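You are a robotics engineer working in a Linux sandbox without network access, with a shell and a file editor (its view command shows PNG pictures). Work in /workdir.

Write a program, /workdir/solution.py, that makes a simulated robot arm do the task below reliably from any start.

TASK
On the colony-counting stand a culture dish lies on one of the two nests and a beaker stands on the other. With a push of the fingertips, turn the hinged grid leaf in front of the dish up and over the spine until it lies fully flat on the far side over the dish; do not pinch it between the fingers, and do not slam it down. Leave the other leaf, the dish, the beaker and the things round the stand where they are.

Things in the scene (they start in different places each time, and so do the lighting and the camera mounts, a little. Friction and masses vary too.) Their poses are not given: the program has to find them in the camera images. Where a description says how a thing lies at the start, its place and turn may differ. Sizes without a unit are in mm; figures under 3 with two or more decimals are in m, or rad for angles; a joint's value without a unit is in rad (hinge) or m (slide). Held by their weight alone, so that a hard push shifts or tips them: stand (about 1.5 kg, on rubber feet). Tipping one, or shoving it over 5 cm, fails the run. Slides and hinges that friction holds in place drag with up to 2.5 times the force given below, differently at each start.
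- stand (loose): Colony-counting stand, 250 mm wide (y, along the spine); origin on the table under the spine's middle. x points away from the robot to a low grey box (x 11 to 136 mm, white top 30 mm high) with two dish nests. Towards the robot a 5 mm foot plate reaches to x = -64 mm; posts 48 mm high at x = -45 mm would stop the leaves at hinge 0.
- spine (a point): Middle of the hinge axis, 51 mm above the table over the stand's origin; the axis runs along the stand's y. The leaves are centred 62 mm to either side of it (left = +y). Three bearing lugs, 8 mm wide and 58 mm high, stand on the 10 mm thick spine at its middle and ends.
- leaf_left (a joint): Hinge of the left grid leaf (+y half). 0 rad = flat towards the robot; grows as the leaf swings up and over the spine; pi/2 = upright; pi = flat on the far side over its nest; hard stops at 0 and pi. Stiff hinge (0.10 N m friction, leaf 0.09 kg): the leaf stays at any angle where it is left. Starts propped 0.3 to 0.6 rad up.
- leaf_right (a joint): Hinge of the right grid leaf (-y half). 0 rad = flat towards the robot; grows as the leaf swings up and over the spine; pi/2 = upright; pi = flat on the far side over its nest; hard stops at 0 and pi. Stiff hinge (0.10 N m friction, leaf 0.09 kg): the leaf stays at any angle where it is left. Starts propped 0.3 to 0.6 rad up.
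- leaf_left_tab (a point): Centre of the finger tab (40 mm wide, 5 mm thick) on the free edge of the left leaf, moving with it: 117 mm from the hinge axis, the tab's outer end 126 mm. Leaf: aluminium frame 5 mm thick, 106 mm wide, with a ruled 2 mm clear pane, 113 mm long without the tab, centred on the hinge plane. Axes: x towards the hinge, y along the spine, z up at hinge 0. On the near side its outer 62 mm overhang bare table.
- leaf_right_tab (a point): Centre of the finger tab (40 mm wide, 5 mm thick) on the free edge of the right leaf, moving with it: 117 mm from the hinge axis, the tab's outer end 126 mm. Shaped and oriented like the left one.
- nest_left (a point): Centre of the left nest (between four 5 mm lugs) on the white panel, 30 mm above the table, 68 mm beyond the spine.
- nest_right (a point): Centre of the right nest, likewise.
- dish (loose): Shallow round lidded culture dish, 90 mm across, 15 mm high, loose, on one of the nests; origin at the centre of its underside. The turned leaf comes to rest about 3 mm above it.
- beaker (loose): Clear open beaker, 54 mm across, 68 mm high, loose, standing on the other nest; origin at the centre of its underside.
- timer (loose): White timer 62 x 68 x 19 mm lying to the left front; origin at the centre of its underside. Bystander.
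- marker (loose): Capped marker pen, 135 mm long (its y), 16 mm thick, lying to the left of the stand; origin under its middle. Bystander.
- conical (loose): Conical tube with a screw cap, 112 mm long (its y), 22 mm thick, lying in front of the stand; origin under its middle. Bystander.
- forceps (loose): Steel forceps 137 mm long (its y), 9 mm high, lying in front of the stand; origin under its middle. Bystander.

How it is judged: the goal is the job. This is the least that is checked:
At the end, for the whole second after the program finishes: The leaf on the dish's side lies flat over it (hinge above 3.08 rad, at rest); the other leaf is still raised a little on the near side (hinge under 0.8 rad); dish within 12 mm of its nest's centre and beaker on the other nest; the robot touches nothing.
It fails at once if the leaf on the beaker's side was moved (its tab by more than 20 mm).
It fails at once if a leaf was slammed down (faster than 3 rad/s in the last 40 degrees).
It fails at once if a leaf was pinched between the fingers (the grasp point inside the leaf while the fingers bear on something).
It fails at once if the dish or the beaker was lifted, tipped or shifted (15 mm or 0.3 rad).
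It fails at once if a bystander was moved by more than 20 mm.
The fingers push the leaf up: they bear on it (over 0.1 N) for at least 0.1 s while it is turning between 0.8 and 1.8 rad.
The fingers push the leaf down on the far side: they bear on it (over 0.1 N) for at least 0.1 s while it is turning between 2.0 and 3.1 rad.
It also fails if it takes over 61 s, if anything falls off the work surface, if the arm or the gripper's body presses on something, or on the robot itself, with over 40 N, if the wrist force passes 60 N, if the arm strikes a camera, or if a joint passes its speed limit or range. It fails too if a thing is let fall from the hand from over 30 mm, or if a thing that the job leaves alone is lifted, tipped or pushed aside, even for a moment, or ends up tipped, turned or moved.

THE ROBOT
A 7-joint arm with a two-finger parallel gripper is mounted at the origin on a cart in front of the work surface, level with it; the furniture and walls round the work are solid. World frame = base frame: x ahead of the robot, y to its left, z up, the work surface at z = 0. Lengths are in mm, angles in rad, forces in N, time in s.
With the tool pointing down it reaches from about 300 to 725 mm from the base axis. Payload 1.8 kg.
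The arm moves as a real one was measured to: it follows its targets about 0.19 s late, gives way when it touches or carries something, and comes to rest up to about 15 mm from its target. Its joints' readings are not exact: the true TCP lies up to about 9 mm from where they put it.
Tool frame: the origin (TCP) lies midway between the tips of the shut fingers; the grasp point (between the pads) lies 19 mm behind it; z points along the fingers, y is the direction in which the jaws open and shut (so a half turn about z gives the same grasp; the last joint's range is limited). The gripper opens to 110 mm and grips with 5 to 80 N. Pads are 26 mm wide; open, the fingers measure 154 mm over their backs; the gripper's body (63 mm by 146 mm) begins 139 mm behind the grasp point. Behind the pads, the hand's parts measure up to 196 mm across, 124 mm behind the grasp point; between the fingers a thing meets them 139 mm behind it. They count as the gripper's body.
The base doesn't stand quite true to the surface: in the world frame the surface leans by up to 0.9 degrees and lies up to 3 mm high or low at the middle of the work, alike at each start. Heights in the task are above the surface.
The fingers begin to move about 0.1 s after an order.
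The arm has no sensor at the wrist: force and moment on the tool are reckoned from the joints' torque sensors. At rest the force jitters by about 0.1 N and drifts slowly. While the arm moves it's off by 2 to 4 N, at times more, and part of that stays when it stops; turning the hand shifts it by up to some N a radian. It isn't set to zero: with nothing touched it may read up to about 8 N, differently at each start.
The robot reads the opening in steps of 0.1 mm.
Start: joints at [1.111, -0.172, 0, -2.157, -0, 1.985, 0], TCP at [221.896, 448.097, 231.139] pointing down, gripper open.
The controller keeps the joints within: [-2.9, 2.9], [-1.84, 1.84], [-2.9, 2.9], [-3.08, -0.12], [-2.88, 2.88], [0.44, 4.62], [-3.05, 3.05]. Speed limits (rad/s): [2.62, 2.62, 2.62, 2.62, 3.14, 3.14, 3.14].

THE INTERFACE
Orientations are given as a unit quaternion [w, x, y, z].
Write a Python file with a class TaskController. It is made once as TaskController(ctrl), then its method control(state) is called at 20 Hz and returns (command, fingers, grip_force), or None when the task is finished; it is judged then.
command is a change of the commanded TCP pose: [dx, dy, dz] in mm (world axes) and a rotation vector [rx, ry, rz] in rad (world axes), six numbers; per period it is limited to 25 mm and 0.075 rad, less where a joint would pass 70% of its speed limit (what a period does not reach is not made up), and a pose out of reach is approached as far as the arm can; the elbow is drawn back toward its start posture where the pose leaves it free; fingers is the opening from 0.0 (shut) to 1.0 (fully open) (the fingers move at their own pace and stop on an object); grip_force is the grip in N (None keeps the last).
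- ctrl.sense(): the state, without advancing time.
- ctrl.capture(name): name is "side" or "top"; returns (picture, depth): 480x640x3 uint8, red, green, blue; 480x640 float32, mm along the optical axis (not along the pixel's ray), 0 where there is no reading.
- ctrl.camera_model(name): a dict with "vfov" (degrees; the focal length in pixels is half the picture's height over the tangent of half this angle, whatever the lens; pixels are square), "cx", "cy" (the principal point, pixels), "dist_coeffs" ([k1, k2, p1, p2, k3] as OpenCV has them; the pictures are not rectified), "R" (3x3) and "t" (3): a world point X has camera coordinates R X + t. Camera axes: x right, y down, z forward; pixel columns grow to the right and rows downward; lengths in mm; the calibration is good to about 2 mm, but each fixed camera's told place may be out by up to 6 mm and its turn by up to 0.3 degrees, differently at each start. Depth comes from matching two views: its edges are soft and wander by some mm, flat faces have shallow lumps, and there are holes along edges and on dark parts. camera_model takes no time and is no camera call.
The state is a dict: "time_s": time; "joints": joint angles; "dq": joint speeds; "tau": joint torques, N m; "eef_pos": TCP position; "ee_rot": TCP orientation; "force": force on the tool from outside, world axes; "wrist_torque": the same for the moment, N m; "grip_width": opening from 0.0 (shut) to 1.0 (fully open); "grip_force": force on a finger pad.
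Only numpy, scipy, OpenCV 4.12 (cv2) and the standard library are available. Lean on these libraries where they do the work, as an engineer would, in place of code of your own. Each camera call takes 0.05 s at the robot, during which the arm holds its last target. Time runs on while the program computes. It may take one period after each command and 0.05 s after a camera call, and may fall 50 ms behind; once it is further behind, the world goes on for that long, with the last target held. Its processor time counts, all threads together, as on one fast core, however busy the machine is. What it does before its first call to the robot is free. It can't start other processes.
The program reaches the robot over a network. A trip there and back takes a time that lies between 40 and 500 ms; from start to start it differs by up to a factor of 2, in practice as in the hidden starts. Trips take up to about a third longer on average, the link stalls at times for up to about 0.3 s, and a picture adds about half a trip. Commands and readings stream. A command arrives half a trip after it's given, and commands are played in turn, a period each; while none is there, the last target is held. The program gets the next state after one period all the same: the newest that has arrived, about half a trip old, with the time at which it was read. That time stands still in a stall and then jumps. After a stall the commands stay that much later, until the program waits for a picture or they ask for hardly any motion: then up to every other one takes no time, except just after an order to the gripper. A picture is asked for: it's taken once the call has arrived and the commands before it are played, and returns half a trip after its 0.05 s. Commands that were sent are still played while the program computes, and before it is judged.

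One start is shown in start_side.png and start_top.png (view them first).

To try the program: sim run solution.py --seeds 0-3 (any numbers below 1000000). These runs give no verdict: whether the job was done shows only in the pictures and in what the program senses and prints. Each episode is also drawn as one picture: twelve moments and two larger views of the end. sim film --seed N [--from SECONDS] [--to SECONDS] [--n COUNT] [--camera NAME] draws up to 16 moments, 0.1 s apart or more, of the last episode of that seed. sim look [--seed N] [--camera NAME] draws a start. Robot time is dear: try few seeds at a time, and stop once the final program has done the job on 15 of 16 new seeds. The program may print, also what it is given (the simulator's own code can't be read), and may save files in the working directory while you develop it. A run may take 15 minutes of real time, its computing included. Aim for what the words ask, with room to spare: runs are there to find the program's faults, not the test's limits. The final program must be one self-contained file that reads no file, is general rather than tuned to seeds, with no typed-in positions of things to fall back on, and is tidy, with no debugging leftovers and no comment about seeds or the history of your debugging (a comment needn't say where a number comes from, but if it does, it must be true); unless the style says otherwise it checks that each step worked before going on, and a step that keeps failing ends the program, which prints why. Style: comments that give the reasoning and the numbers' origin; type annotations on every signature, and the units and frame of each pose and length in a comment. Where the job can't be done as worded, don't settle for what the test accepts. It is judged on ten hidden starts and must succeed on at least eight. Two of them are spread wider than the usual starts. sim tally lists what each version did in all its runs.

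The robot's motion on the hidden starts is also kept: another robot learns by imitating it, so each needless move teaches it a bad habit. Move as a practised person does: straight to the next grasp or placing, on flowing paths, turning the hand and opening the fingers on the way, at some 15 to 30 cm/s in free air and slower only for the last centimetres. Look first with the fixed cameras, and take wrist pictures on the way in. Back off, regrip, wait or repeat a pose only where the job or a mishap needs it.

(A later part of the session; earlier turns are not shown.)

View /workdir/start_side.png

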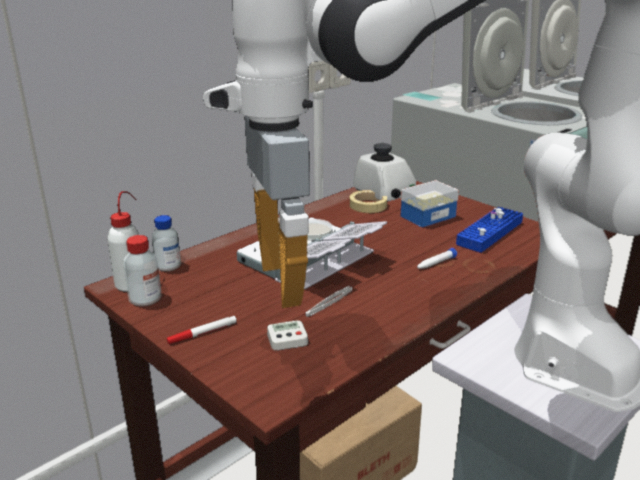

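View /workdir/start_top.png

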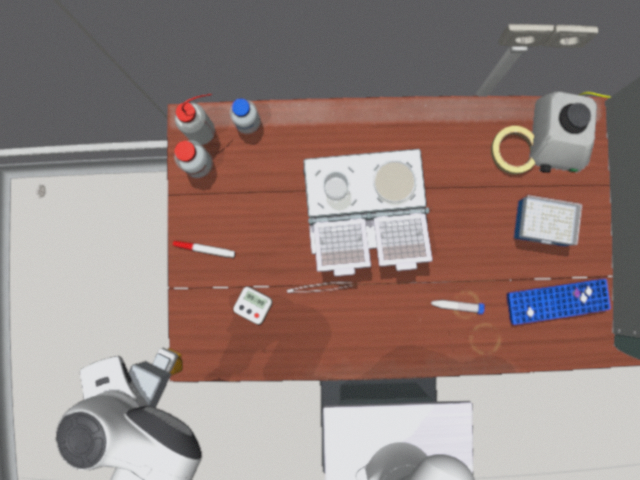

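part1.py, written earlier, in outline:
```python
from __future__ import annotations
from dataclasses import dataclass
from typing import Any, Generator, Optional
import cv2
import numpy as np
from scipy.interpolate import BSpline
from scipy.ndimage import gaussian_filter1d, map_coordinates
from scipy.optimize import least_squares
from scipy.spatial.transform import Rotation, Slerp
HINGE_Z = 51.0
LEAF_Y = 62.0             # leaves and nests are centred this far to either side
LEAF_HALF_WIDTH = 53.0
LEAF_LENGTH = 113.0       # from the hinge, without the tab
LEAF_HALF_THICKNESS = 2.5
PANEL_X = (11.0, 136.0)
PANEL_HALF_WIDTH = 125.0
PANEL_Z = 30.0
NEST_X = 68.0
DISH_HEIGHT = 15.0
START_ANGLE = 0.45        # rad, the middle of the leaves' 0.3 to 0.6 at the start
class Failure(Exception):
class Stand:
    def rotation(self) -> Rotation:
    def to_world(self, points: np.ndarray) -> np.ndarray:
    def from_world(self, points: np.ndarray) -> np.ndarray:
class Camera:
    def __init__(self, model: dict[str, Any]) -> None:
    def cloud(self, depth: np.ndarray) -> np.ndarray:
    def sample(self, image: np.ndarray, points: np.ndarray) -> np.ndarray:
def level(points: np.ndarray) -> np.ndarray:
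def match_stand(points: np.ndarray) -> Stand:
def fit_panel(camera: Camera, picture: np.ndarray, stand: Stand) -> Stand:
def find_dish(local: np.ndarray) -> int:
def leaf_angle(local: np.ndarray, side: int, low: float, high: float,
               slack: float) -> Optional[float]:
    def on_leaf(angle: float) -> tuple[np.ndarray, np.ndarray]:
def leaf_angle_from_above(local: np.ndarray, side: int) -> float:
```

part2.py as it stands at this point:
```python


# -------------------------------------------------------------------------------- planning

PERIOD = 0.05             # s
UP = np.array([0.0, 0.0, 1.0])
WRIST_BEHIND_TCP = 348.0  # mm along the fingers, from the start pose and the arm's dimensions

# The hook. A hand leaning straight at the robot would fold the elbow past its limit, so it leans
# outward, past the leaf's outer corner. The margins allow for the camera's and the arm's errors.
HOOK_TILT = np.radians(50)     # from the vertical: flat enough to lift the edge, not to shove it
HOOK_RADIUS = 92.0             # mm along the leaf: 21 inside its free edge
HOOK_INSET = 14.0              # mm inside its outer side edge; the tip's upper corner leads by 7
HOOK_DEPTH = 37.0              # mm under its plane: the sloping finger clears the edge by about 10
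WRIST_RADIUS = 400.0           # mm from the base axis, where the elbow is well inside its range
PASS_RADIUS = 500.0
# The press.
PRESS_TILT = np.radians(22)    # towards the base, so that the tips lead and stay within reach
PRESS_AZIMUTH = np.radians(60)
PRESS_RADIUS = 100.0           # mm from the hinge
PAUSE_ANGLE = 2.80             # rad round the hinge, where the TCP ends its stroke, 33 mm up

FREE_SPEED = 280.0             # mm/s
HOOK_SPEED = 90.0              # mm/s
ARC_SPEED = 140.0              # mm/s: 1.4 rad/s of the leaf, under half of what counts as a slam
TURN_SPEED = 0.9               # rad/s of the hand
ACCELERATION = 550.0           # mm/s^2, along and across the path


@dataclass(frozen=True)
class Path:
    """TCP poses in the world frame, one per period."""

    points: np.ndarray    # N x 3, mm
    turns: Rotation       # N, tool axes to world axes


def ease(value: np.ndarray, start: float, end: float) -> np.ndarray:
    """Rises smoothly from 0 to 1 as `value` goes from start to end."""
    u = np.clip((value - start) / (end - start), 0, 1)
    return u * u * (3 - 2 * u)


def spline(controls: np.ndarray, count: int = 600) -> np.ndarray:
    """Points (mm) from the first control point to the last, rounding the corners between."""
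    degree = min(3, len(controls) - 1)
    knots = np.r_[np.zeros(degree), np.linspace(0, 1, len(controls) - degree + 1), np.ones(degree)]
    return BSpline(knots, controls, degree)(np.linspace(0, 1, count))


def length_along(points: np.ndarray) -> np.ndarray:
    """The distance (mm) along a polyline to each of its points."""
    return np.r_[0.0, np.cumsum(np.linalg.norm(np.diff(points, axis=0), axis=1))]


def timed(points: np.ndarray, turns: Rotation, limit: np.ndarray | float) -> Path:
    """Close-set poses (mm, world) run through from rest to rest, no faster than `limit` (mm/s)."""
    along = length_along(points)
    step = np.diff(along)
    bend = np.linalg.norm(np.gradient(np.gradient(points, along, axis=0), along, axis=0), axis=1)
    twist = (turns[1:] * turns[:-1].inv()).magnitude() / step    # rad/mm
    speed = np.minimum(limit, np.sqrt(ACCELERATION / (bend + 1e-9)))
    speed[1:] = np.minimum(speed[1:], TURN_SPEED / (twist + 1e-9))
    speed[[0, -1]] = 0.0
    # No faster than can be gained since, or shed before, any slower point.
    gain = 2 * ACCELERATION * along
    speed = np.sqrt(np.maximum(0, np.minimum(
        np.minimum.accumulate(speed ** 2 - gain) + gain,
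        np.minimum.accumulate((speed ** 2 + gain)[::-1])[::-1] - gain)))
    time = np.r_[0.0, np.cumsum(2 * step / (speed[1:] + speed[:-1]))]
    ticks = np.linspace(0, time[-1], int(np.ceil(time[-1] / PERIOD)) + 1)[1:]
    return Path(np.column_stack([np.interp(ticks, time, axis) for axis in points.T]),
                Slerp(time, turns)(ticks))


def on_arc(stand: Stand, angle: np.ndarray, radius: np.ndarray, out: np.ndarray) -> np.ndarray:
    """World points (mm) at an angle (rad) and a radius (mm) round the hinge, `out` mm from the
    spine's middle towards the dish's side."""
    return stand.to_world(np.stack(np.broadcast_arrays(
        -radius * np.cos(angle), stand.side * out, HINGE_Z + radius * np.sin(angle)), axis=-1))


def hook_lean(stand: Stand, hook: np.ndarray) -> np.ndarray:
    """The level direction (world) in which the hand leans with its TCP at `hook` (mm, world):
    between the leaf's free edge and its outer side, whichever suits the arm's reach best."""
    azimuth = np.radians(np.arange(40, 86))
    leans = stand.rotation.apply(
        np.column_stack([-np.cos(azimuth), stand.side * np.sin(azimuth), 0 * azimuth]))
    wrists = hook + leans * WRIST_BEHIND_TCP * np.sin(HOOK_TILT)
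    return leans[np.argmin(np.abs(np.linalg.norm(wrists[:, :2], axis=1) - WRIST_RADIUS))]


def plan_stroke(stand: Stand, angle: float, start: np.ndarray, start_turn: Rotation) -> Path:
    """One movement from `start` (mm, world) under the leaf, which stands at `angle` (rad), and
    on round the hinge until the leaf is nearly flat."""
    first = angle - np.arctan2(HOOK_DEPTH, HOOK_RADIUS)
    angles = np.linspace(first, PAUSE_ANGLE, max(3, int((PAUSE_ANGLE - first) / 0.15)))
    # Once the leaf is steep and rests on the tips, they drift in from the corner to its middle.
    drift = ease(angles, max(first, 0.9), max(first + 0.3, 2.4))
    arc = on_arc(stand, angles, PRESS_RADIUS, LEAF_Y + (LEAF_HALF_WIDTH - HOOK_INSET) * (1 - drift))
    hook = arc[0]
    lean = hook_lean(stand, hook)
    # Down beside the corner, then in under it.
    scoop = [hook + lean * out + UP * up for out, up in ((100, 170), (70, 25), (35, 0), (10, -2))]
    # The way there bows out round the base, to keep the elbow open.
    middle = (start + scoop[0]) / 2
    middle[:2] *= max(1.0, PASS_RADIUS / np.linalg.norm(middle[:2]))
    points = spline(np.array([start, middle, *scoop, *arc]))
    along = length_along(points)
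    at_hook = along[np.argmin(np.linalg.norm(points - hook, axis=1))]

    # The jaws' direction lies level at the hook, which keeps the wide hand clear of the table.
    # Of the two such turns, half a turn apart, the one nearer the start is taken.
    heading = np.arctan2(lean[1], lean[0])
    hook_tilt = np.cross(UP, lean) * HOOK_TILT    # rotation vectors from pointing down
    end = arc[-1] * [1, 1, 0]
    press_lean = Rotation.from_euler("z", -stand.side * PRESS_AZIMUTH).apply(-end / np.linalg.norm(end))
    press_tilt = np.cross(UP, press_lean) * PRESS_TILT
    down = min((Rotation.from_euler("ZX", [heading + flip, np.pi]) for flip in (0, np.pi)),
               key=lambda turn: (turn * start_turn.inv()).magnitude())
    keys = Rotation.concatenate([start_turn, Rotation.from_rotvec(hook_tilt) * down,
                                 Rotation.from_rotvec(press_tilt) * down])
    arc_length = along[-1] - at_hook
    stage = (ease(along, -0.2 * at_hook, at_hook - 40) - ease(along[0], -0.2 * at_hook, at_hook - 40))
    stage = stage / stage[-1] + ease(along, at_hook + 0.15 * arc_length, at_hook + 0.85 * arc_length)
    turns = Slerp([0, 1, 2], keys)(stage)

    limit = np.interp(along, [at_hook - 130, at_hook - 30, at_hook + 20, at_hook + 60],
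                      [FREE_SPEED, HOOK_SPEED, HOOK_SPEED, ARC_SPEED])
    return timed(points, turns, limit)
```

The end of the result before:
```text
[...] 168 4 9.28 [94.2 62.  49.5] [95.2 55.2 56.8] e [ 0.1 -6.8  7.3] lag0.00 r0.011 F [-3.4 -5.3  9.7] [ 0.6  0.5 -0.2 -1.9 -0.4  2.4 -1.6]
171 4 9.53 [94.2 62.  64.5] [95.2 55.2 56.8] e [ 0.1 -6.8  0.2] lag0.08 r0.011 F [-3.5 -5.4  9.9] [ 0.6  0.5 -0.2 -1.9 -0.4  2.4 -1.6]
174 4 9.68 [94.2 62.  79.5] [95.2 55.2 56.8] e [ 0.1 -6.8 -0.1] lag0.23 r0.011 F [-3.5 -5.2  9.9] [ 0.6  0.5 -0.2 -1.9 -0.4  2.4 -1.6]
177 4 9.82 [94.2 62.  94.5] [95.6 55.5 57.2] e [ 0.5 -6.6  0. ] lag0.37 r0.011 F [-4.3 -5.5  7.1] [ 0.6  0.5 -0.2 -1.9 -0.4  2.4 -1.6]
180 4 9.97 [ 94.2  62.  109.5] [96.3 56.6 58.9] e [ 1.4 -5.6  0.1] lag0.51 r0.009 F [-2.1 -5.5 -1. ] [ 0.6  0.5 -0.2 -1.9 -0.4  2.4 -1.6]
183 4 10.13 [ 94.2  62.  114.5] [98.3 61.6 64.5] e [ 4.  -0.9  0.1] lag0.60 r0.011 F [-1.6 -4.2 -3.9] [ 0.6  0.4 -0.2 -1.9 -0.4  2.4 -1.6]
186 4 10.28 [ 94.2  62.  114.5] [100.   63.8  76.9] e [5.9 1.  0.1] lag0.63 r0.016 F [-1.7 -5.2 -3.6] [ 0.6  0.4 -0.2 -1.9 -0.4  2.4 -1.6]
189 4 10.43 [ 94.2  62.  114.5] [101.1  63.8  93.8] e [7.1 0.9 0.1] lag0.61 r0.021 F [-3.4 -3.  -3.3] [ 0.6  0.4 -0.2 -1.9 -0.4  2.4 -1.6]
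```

```bash
cd /workdir; cat > fitik.py <<'E'
import pickle,kin,glob
from part1 import *
np.set_printoptions(suppress=True,linewidth=200,precision=2)
def step(q,p,R,g):
    for i in range(3):
        F=kin.frames(q);T=F[-1]
        e=np.r_[(p-T[:3,3])/1000,Rotation.from_matrix(R@T[:3,:3].T).as_rotvec()]
        J=np.array([np.r_[np.cross(f[:3,2],T[:3,3]-f[:3,3])/1000,f[:3,2]] for f in F[:7]]).T
        Ji=np.linalg.pinv(J)
        q=q+Ji@e+(g if i==0 else 0)*(np.eye(7)-Ji@J)@(kin.q0-q)
    return q
if __name__=='__main__':
  for f in glob.glob('logs/*.pkl'):
    log,pics,o,yaw,side,cm=pickle.load(open(f,'rb'));st=Stand(o,yaw,side)
    M=np.array([l[0]['joints'] for l in log])
    for g in (0.01,0.02,0.03,.05,.07,.1,.15):
        q=kin.q0;Q=[]
        for l in log: q=step(q,l[1],Rotation.from_quat(l[2]).as_matrix(),g);Q.append(q)
        Q=np.array(Q);print(g,np.sqrt(((Q[:-11]-M[11:])**2).mean()).round(3),end=' | ')
    print()
    cam=Camera(cm)
    for im,dp in pics:
        print(leaf_angle(st.from_world(cam.cloud(dp)),side,2.3,3.35,16))
  for f in sorted(glob.glob('data/*.pkl')):
    d=pickle.load(open(f,'rb'));s,a=survey(Camera(d['top_m']),*d['top'][0])
    print('neg',a,leaf_angle(s.from_world(Camera(d['side_m']).cloud(d['side'][0][1])),s.side,2.3,3.35,16))
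E
python3 fitik.py
```

```text
0.01 0.025 | 0.02 0.028 | 0.03 0.03 | 0.05 0.033 | 0.07 0.034 | 0.1 0.035 | 0.15 0.036 | 
2.589455838780401
3.101646926152601
0.01 0.156 | 0.02 0.185 | 0.03 0.201 | 0.05 0.217 | 0.07 0.224 | 0.1 0.23 | 0.15 0.235 | 
2.549982024784606
3.1693316000781073
neg 0.4236827255403936 3.078605817726785
neg 0.4681958567219772 3.221716727192722
neg 0.5817176564777906 3.253956057034957
neg 0.5578998668796741 3.2448382033892873
neg 0.6673797200707797 3.1610989441431614
neg 0.63382096791344 3.192194503134544
```

```bash
cd /workdir; cat > fit2.py <<'E'
from fitik import *
def step2(q,p,R,g,mode,cap):
    for i in range(2):
        F=kin.frames(q);T=F[-1]
        e=np.r_[(p-T[:3,3])/1000,Rotation.from_matrix(R@T[:3,:3].T).as_rotvec()]
        J=np.array([np.r_[np.cross(f[:3,2],T[:3,3]-f[:3,3])/1000,f[:3,2]] for f in F[:7]]).T
        Ji=np.linalg.pinv(J);n=(g if i==0 else 0)*(np.eye(7)-Ji@J)@((kin.q0-q)*mode)
        n*=min(1,cap/(abs(n).max()+1e-9))
        q=q+Ji@e+n
    return q
if __name__=='__main__':
 for mode in (np.ones(7),np.r_[0,1,1,1,1,1,0.]):
  for g,cap in ((0,1),(.003,1),(.006,1),(.01,1),(.02,1),(.05,1),(.05,.01),(.05,.02),(.05,.005)):
   o=[]
   for f in sorted(glob.glob('logs/*.pkl')):
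    log=pickle.load(open(f,'rb'))[0]
    M=np.array([l[0]['joints'] for l in log])
    q=kin.q0;Q=[]
    for l in log: q=step2(q,l[1],Rotation.from_quat(l[2]).as_matrix(),g,mode,cap);Q.append(q)
    Q=np.array(Q);o.append(np.sqrt(((Q[:-11]-M[11:])**2).mean()).round(3))
   print(mode,g,cap,o,Q[[30,55,75,100,122,-1]][:,:3].ravel())
 print(M[[41,66,86,111,124,-1]][:,:3].ravel())
E
python3 fit2.py
```

```text
[1. 1. 1. 1. 1. 1. 1.] 0 1 [np.float64(0.024), np.float64(0.132)] [ 0.76 -0.8  -0.62  0.76 -1.02 -1.54  1.04 -1.07 -1.84  1.3  -0.76 -1.62  1.99 -0.72 -2.04  1.96 -0.68 -1.99]
[1. 1. 1. 1. 1. 1. 1.] 0.003 1 [np.float64(0.024), np.float64(0.132)] [ 0.76 -0.8  -0.62  0.76 -1.02 -1.54  1.04 -1.08 -1.84  1.3  -0.78 -1.62  1.97 -0.74 -2.02  1.89 -0.81 -1.89]
[1. 1. 1. 1. 1. 1. 1.] 0.006 1 [np.float64(0.024), np.float64(0.141)] [ 0.76 -0.8  -0.62  0.76 -1.03 -1.54  1.04 -1.09 -1.83  1.3  -0.8  -1.61  1.96 -0.77 -2.    1.86 -0.88 -1.83]
[1. 1. 1. 1. 1. 1. 1.] 0.01 1 [np.float64(0.025), np.float64(0.156)] [ 0.76 -0.8  -0.62  0.76 -1.03 -1.54  1.03 -1.1  -1.83  1.3  -0.81 -1.61  1.94 -0.8  -1.97  1.84 -0.95 -1.79]
[1. 1. 1. 1. 1. 1. 1.] 0.02 1 [np.float64(0.028), np.float64(0.185)] [ 0.76 -0.8  -0.62  0.76 -1.03 -1.55  1.03 -1.12 -1.83  1.3  -0.84 -1.61  1.91 -0.85 -1.93  1.83 -1.   -1.75]
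[1. 1. 1. 1. 1. 1. 1.] 0.05 1 [np.float64(0.033), np.float64(0.217)] [ 0.76 -0.8  -0.62  0.76 -1.04 -1.55  1.02 -1.16 -1.83  1.3  -0.88 -1.6   1.88 -0.93 -1.87  1.83 -1.01 -1.75]
[1. 1. 1. 1. 1. 1. 1.] 0.05 0.01 [np.float64(0.033), np.float64(0.216)] [ 0.76 -0.8  -0.62  0.76 -1.04 -1.55  1.02 -1.16 -1.83  1.3  -0.88 -1.6   1.89 -0.92 -1.88  1.83 -1.01 -1.75]
[1. 1. 1. 1. 1. 1. 1.] 0.05 0.02 [np.float64(0.033), np.float64(0.217)] [ 0.76 -0.8  -0.62  0.76 -1.04 -1.55  1.02 -1.16 -1.83  1.3  -0.88 -1.6   1.88 -0.93 -1.87  1.83 -1.01 -1.75]
[1. 1. 1. 1. 1. 1. 1.] 0.05 0.005 [np.float64(0.033), np.float64(0.205)] [ 0.76 -0.8  -0.62  0.76 -1.04 -1.55  1.02 -1.16 -1.83  1.3  -0.88 -1.6   1.91 -0.87 -1.92  1.83 -1.01 -1.75]
[0. 1. 1. 1. 1. 1. 0.] 0 1 [np.float64(0.024), np.float64(0.132)] [ 0.76 -0.8  -0.62  0.76 -1.02 -1.54  1.04 -1.07 -1.84  1.3  -0.76 -1.62  1.99 -0.72 -2.04  1.96 -0.68 -1.99]
[0. 1. 1. 1. 1. 1. 0.] 0.003 1 [np.float64(0.023), np.float64(0.112)] [ 0.75 -0.79 -0.61  0.76 -0.99 -1.54  1.05 -1.03 -1.84  1.3  -0.7  -1.63  2.01 -0.69 -2.07  1.95 -0.7  -1.98]
[0. 1. 1. 1. 1. 1. 0.] 0.006 1 [np.float64(0.023), np.float64(0.094)] [ 0.74 -0.79 -0.61  0.76 -0.96 -1.54  1.06 -1.   -1.84  1.31 -0.66 -1.63  2.03 -0.67 -2.09  1.93 -0.72 -1.96]
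[0. 1. 1. 1. 1. 1. 0.] 0.01 1 [np.float64(0.022), np.float64(0.071)] [ 0.73 -0.79 -0.6   0.76 -0.91 -1.54  1.08 -0.95 -1.84  1.31 -0.6  -1.64  2.04 -0.66 -2.11  1.91 -0.76 -1.93]
[0. 1. 1. 1. 1. 1. 0.] 0.02 1 [np.float64(0.021), np.float64(0.031)] [ 0.71 -0.78 -0.58  0.75 -0.82 -1.54  1.11 -0.87 -1.85  1.33 -0.52 -1.66  2.03 -0.67 -2.1   1.89 -0.81 -1.88]
[0. 1. 1. 1. 1. 1. 0.] 0.05 1 [np.float64(0.022), np.float64(0.065)] [ 0.66 -0.75 -0.52  0.74 -0.58 -1.53  1.15 -0.77 -1.87  1.34 -0.46 -1.68  1.98 -0.73 -2.03  1.87 -0.85 -1.86]
[0. 1. 1. 1. 1. 1. 0.] 0.05 0.01 [np.float64(0.022), np.float64(0.046)] [ 0.66 -0.75 -0.52  0.75 -0.67 -1.53  1.14 -0.79 -1.86  1.34 -0.46 -1.68  2.02 -0.67 -2.09  1.87 -0.85 -1.86]
[0. 1. 1. 1. 1. 1. 0.] 0.05 0.02 [np.float64(0.022), np.float64(0.065)] [ 0.66 -0.75 -0.52  0.74 -0.58 -1.53  1.15 -0.77 -1.87  1.34 -0.46 -1.68  1.98 -0.73 -2.03  1.87 -0.85 -1.86]
[0. 1. 1. 1. 1. 1. 0.] 0.05 0.005 [np.float64(0.022), np.float64(0.031)] [ 0.68 -0.76 -0.55  0.75 -0.82 -1.54  1.11 -0.85 -1.85  1.34 -0.49 -1.67  2.06 -0.64 -2.14  1.88 -0.84 -1.86]
[ 0.68 -0.72 -0.58  0.73 -0.76 -1.53  1.13 -0.8  -1.85  1.35 -0.52 -1.67  2.01 -0.64 -2.09  1.9  -0.83 -1.9 ]
```

```bash
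cd /workdir; cat > opt.py <<'E'
import sys,itertools,kin
from multiprocessing import Pool
src=open('part1.py').read()+open('part2.py').read()
from fit2 import step2
import numpy as np
from scipy.spatial.transform import Rotation
lo=np.array([-2.9,-1.84,-2.9,-3.08,-2.88,.44,-3.05]);hi=np.array([2.9,1.84,2.9,-.12,2.88,4.62,3.05]);vm=np.array([2.62]*4+[3.14]*3)
s0=np.array([221.9,448.1,231.1]);R0=Rotation.from_matrix(kin.rot(1.111,0))
def ev(par):
    import types;m=types.ModuleType('m');sys.modules['m']=m
    pr,wr,t0,ht=par
    exec(src.replace('-0.2 * at_hook',f'{t0} * at_hook'),m.__dict__)
    m.PASS_RADIUS=pr;m.WRIST_RADIUS=wr;m.HOOK_TILT=np.radians(ht);o=[]
    for x,y,yaw in itertools.product((530,610),(-100,40,180),(-.4,0,.4)):
        pa=m.plan_stroke(m.Stand(np.array([x,y,0.]),yaw,-1),.4,s0,R0);q=kin.q0;Q=[q]
        for p,R in zip(pa.points,pa.turns.as_matrix()): q=step2(q,p,R,.025,np.r_[0,1,1,1,1,1,0.],1);Q.append(q)
        Q=np.array(Q);d=abs(np.diff(Q,axis=0))
        o.append((d.sum(),(d/.05/vm).max(),np.minimum(Q-lo,hi-Q).min(),len(Q)*.05,Q[-1,0],Q[-1,1]>0))
    o=np.array(o,float)
    return f'{par} travel {o[:,0].mean():.1f} v {o[:,1].mean():.2f}/{o[:,1].max():.2f} margin {o[:,2].min():.2f} T {o[:,3].mean():.1f} q1 {o[:,4].mean():.1f} fwd {o[:,5].mean():.2f}'
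if __name__=='__main__':
    for r in Pool(4).imap(ev,list(itertools.product((500,600,680),(400,470),(-.2,.25,.5),(50,)))): print(r)
E
OMP_NUM_THREADS=1 python3 opt.py
```

```text
(500, 400, -0.2, 50) travel 13.5 v 0.74/2.65 margin 0.03 T 6.1 q1 1.8 fwd 0.17
(500, 400, 0.25, 50) travel 13.3 v 0.88/2.87 margin 0.03 T 6.1 q1 1.8 fwd 0.17
(500, 400, 0.5, 50) travel 13.7 v 1.00/2.72 margin 0.02 T 6.1 q1 1.3 fwd 0.44
(500, 470, -0.2, 50) travel 12.6 v 0.44/0.70 margin 0.03 T 6.1 q1 1.9 fwd 0.11
(500, 470, 0.25, 50) travel 12.5 v 0.58/1.51 margin 0.03 T 6.1 q1 1.9 fwd 0.11
(500, 470, 0.5, 50) travel 13.0 v 0.94/2.88 margin 0.02 T 6.1 q1 1.4 fwd 0.33
(600, 400, -0.2, 50) travel 13.3 v 0.67/2.70 margin 0.03 T 6.2 q1 1.7 fwd 0.28
(600, 400, 0.25, 50) travel 13.5 v 0.67/1.35 margin 0.03 T 6.2 q1 1.2 fwd 0.50
(600, 400, 0.5, 50) travel 13.5 v 0.75/1.60 margin 0.03 T 6.3 q1 1.2 fwd 0.50
(600, 470, -0.2, 50) travel 12.7 v 0.47/0.83 margin 0.03 T 6.2 q1 1.9 fwd 0.11
(600, 470, 0.25, 50) travel 13.1 v 0.66/1.66 margin 0.03 T 6.2 q1 1.2 fwd 0.44
(600, 470, 0.5, 50) travel 13.1 v 0.79/1.93 margin 0.03 T 6.3 q1 1.2 fwd 0.44
(680, 400, -0.2, 50) travel 13.8 v 0.62/1.42 margin 0.03 T 6.4 q1 1.1 fwd 0.56
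(680, 400, 0.25, 50) travel 13.8 v 0.63/2.02 margin 0.03 T 6.4 q1 1.0 fwd 0.61
(680, 400, 0.5, 50) travel 13.7 v 0.65/1.68 margin 0.03 T 6.4 q1 0.8 fwd 0.67
(680, 470, -0.2, 50) travel 13.2 v 0.52/1.42 margin 0.03 T 6.4 q1 1.0 fwd 0.50
(680, 470, 0.25, 50) travel 13.3 v 0.62/2.02 margin 0.03 T 6.4 q1 0.7 fwd 0.67
(680, 470, 0.5, 50) travel 13.5 v 1.03/5.78 margin 0.03 T 6.4 q1 0.6 fwd 0.72
```

```bash
cd /workdir; cat > bik.py <<'E'
import numpy as np,kin
from scipy.spatial.transform import Rotation
lo=np.array([-2.9,-1.84,-2.9,-3.08,-2.88,.44,-3.05]);hi=np.array([2.9,1.84,2.9,-.12,2.88,4.62,3.05]);vm=np.array([2.62]*4+[3.14]*3)
s0=np.array([221.9,448.1,231.1]);R0=Rotation.from_matrix(kin.rot(1.111,0))
def fk(q):
    n=len(q);T=np.tile(np.eye(4),(n,1,1));F=[]
    for (a,d,al),t in zip(kin.DH,q.T):
        c,s,ca,sa=np.cos(t),np.sin(t),np.cos(al),np.sin(al);A=np.zeros((n,4,4))
        A[:,0,0]=c;A[:,0,1]=-s;A[:,0,3]=a;A[:,1,0]=s*ca;A[:,1,1]=c*ca;A[:,1,2]=-sa;A[:,1,3]=-d*sa;A[:,2,0]=s*sa;A[:,2,1]=c*sa;A[:,2,2]=ca;A[:,2,3]=d*ca;A[:,3,3]=1
        T=T@A;F.append(T)
    F=np.stack(F,1);p=T[:,:3,3]+kin.L[0]*T[:,:3,2]
    J=np.concatenate([np.cross(F[:,:,:3,2],p[:,None]-F[:,:,:3,3])/1000,F[:,:,:3,2]],2).transpose(0,2,1)
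    return p,T[:,:3,:3],J,F
def run(paths,g=.025):
    N=max(len(p.points) for p in paths)
    pad=lambda a:np.concatenate([a,np.repeat(a[-1:],N-len(a),0)])
    P=np.stack([pad(p.points) for p in paths],1);R=np.stack([pad(p.turns.as_matrix()) for p in paths],1)
    q=np.tile(kin.q0,(len(paths),1));Q=[q];mode=np.r_[0,1,1,1,1,1,0.]
    for k in range(N):
        for i in range(2):
            p,r,J,_=fk(q);E=R[k]@r.transpose(0,2,1)
            e=np.c_[(P[k]-p)/1000,np.stack([E[:,2,1]-E[:,1,2],E[:,0,2]-E[:,2,0],E[:,1,0]-E[:,0,1]],1)/2]
            n=(g if i==0 else 0)*(kin.q0-q)*mode
            q=q+n+(J.transpose(0,2,1)@np.linalg.solve(J@J.transpose(0,2,1)+1e-7*np.eye(6),e[...,None]-J@n[...,None]))[...,0]
        Q.append(q)
    Q=np.array(Q)
    return [Q[:len(p.points)+1,i] for i,p in enumerate(paths)]
E
cat > opt.py <<'E'
import sys,itertools,types
from multiprocessing import Pool
from bik import *
src=open('part1.py').read()+open('part2.py').read()
def ev(par):
    m=types.ModuleType('m');sys.modules['m']=m
    side,pr,wr,t0,pa_,pt,amin=par
    exec(src.replace('-0.2 * at_hook',f'{t0} * at_hook').replace('arange(40, 86)',f'arange({amin}, 96)'),m.__dict__)
    m.PASS_RADIUS=pr;m.WRIST_RADIUS=wr;m.PRESS_AZIMUTH=np.radians(pa_);m.PRESS_TILT=np.radians(pt);o=[]
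    G=list(itertools.product((530,575,620),(-100,-10,80,180),(-.4,-.15,.15,.4),(.3,.6)))
    Qs=run([m.plan_stroke(m.Stand(np.array([x,y,0.]),yaw,side),a,s0,R0) for x,y,yaw,a in G])
    for Q in Qs:
        d=abs(np.diff(Q,axis=0));o.append((d.sum(),(d/.05/vm).max(),np.minimum(Q-lo,hi-Q).min(),len(Q)*.05,Q[-1,0],Q[-1,1]>0))
    o=np.array(o,float)
    return o[:,1].max(),f'{par} travel {o[:,0].mean():.1f} v {o[:,1].mean():.2f}/{o[:,1].max():.2f} n>.6 {(o[:,1]>.6).sum()} margin {o[:,2].min():.2f} T {o[:,3].mean():.1f} q1 {o[:,4].mean():.1f} fwd {o[:,5].mean():.2f} {G[o[:,1].argmax()]}'
if __name__=='__main__':
    for side in (-1,1):
        for r in sorted(Pool(4).map(ev,list(itertools.product([side],(450,520) if side<0 else (480,),(400,470,540),(-.2,-.6),(45,70,95),(12,22,30),(45,)))))[:14]: print(r[1])
E
OMP_NUM_THREADS=1 python3 opt.py
```

```text
(-1, 520, 470, -0.6, 70, 22, 45) travel 12.3 v 0.42/0.87 n>.6 3 margin 0.19 T 6.1 q1 2.0 fwd 0.04 (575, 180, -0.4, 0.3)
(-1, 520, 470, -0.2, 70, 22, 45) travel 12.2 v 0.43/0.88 n>.6 3 margin 0.19 T 6.1 q1 2.0 fwd 0.04 (575, 180, -0.4, 0.3)
(-1, 450, 400, -0.2, 95, 30, 45) travel 14.0 v 0.51/0.92 n>.6 8 margin 0.09 T 6.0 q1 2.1 fwd 0.00 (530, 180, -0.4, 0.3)
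(-1, 450, 470, -0.2, 95, 30, 45) travel 13.0 v 0.43/0.92 n>.6 2 margin 0.16 T 6.0 q1 2.1 fwd 0.00 (530, 180, -0.4, 0.3)
(-1, 450, 540, -0.2, 95, 30, 45) travel 12.5 v 0.46/0.92 n>.6 9 margin 0.16 T 6.1 q1 2.1 fwd 0.00 (530, 180, -0.4, 0.3)
(-1, 450, 400, -0.6, 95, 30, 45) travel 14.1 v 0.51/0.93 n>.6 8 margin 0.04 T 6.0 q1 2.1 fwd 0.00 (530, 180, -0.4, 0.3)
(-1, 450, 470, -0.6, 95, 30, 45) travel 13.2 v 0.42/0.93 n>.6 2 margin 0.14 T 6.0 q1 2.1 fwd 0.00 (530, 180, -0.4, 0.3)
(-1, 450, 540, -0.6, 95, 30, 45) travel 12.6 v 0.44/0.93 n>.6 4 margin 0.14 T 6.1 q1 2.1 fwd 0.00 (530, 180, -0.4, 0.3)
(-1, 520, 470, -0.6, 45, 30, 45) travel 11.9 v 0.44/0.99 n>.6 9 margin 0.19 T 6.1 q1 1.9 fwd 0.04 (530, 180, -0.15, 0.3)
(-1, 520, 470, -0.2, 45, 30, 45) travel 11.8 v 0.46/1.04 n>.6 9 margin 0.19 T 6.1 q1 1.9 fwd 0.04 (530, 180, -0.15, 0.3)
(-1, 450, 400, -0.2, 70, 30, 45) travel 12.8 v 0.46/1.15 n>.6 3 margin 0.09 T 6.0 q1 2.0 fwd 0.00 (530, 180, -0.4, 0.3)
(-1, 450, 470, -0.2, 70, 30, 45) travel 11.9 v 0.41/1.15 n>.6 3 margin 0.16 T 6.0 q1 2.0 fwd 0.00 (530, 180, -0.4, 0.3)
(-1, 450, 540, -0.2, 70, 30, 45) travel 11.6 v 0.46/1.15 n>.6 10 margin 0.16 T 6.1 q1 1.9 fwd 0.00 (530, 180, -0.4, 0.3)
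(-1, 520, 400, -0.2, 95, 30, 45) travel 13.8 v 0.53/1.18 n>.6 11 margin 0.15 T 6.1 q1 2.1 fwd 0.00 (530, 180, -0.4, 0.3)
(1, 480, 470, -0.6, 45, 22, 45) travel 7.7 v 0.28/0.46 n>.6 0 margin 0.39 T 5.1 q1 0.5 fwd 1.00 (620, 180, -0.4, 0.6)
(1, 480, 470, -0.6, 45, 30, 45) travel 7.1 v 0.25/0.46 n>.6 0 margin 0.39 T 5.1 q1 0.5 fwd 1.00 (620, 180, -0.4, 0.6)
(1, 480, 470, -0.6, 70, 12, 45) travel 8.2 v 0.35/0.46 n>.6 0 margin 0.39 T 5.1 q1 0.4 fwd 1.00 (620, 180, -0.4, 0.6)
(1, 480, 470, -0.6, 70, 22, 45) travel 7.6 v 0.28/0.46 n>.6 0 margin 0.39 T 5.1 q1 0.5 fwd 1.00 (620, 180, -0.4, 0.6)
(1, 480, 470, -0.6, 70, 30, 45) travel 7.1 v 0.25/0.46 n>.6 0 margin 0.39 T 5.1 q1 0.6 fwd 1.00 (620, 180, -0.4, 0.6)
(1, 480, 470, -0.6, 95, 22, 45) travel 8.0 v 0.32/0.46 n>.6 0 margin 0.39 T 5.1 q1 0.5 fwd 1.00 (620, 180, -0.4, 0.6)
(1, 480, 540, -0.6, 45, 12, 45) travel 7.9 v 0.32/0.46 n>.6 0 margin 0.39 T 5.0 q1 0.4 fwd 1.00 (620, 180, -0.4, 0.6)
(1, 480, 540, -0.6, 45, 22, 45) travel 7.4 v 0.26/0.46 n>.6 0 margin 0.39 T 5.0 q1 0.5 fwd 1.00 (620, 180, -0.4, 0.6)
(1, 480, 540, -0.6, 45, 30, 45) travel 6.9 v 0.25/0.46 n>.6 0 margin 0.39 T 5.0 q1 0.5 fwd 1.00 (620, 180, -0.4, 0.6)
(1, 480, 540, -0.6, 70, 12, 45) travel 7.8 v 0.31/0.46 n>.6 0 margin 0.39 T 5.0 q1 0.4 fwd 1.00 (620, 180, -0.4, 0.6)
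(1, 480, 540, -0.6, 70, 22, 45) travel 7.2 v 0.25/0.46 n>.6 0 margin 0.39 T 5.0 q1 0.5 fwd 1.00 (620, 180, -0.4, 0.6)
(1, 480, 540, -0.6, 70, 30, 45) travel 6.7 v 0.24/0.46 n>.6 0 margin 0.39 T 5.0 q1 0.6 fwd 1.00 (620, 180, -0.4, 0.6)
(1, 480, 540, -0.6, 95, 12, 45) travel 7.9 v 0.32/0.46 n>.6 0 margin 0.39 T 5.0 q1 0.4 fwd 1.00 (620, 180, -0.4, 0.6)
(1, 480, 540, -0.6, 95, 22, 45) travel 7.5 v 0.27/0.46 n>.6 0 margin 0.39 T 5.0 q1 0.5 fwd 1.00 (620, 180, -0.4, 0.6)
```

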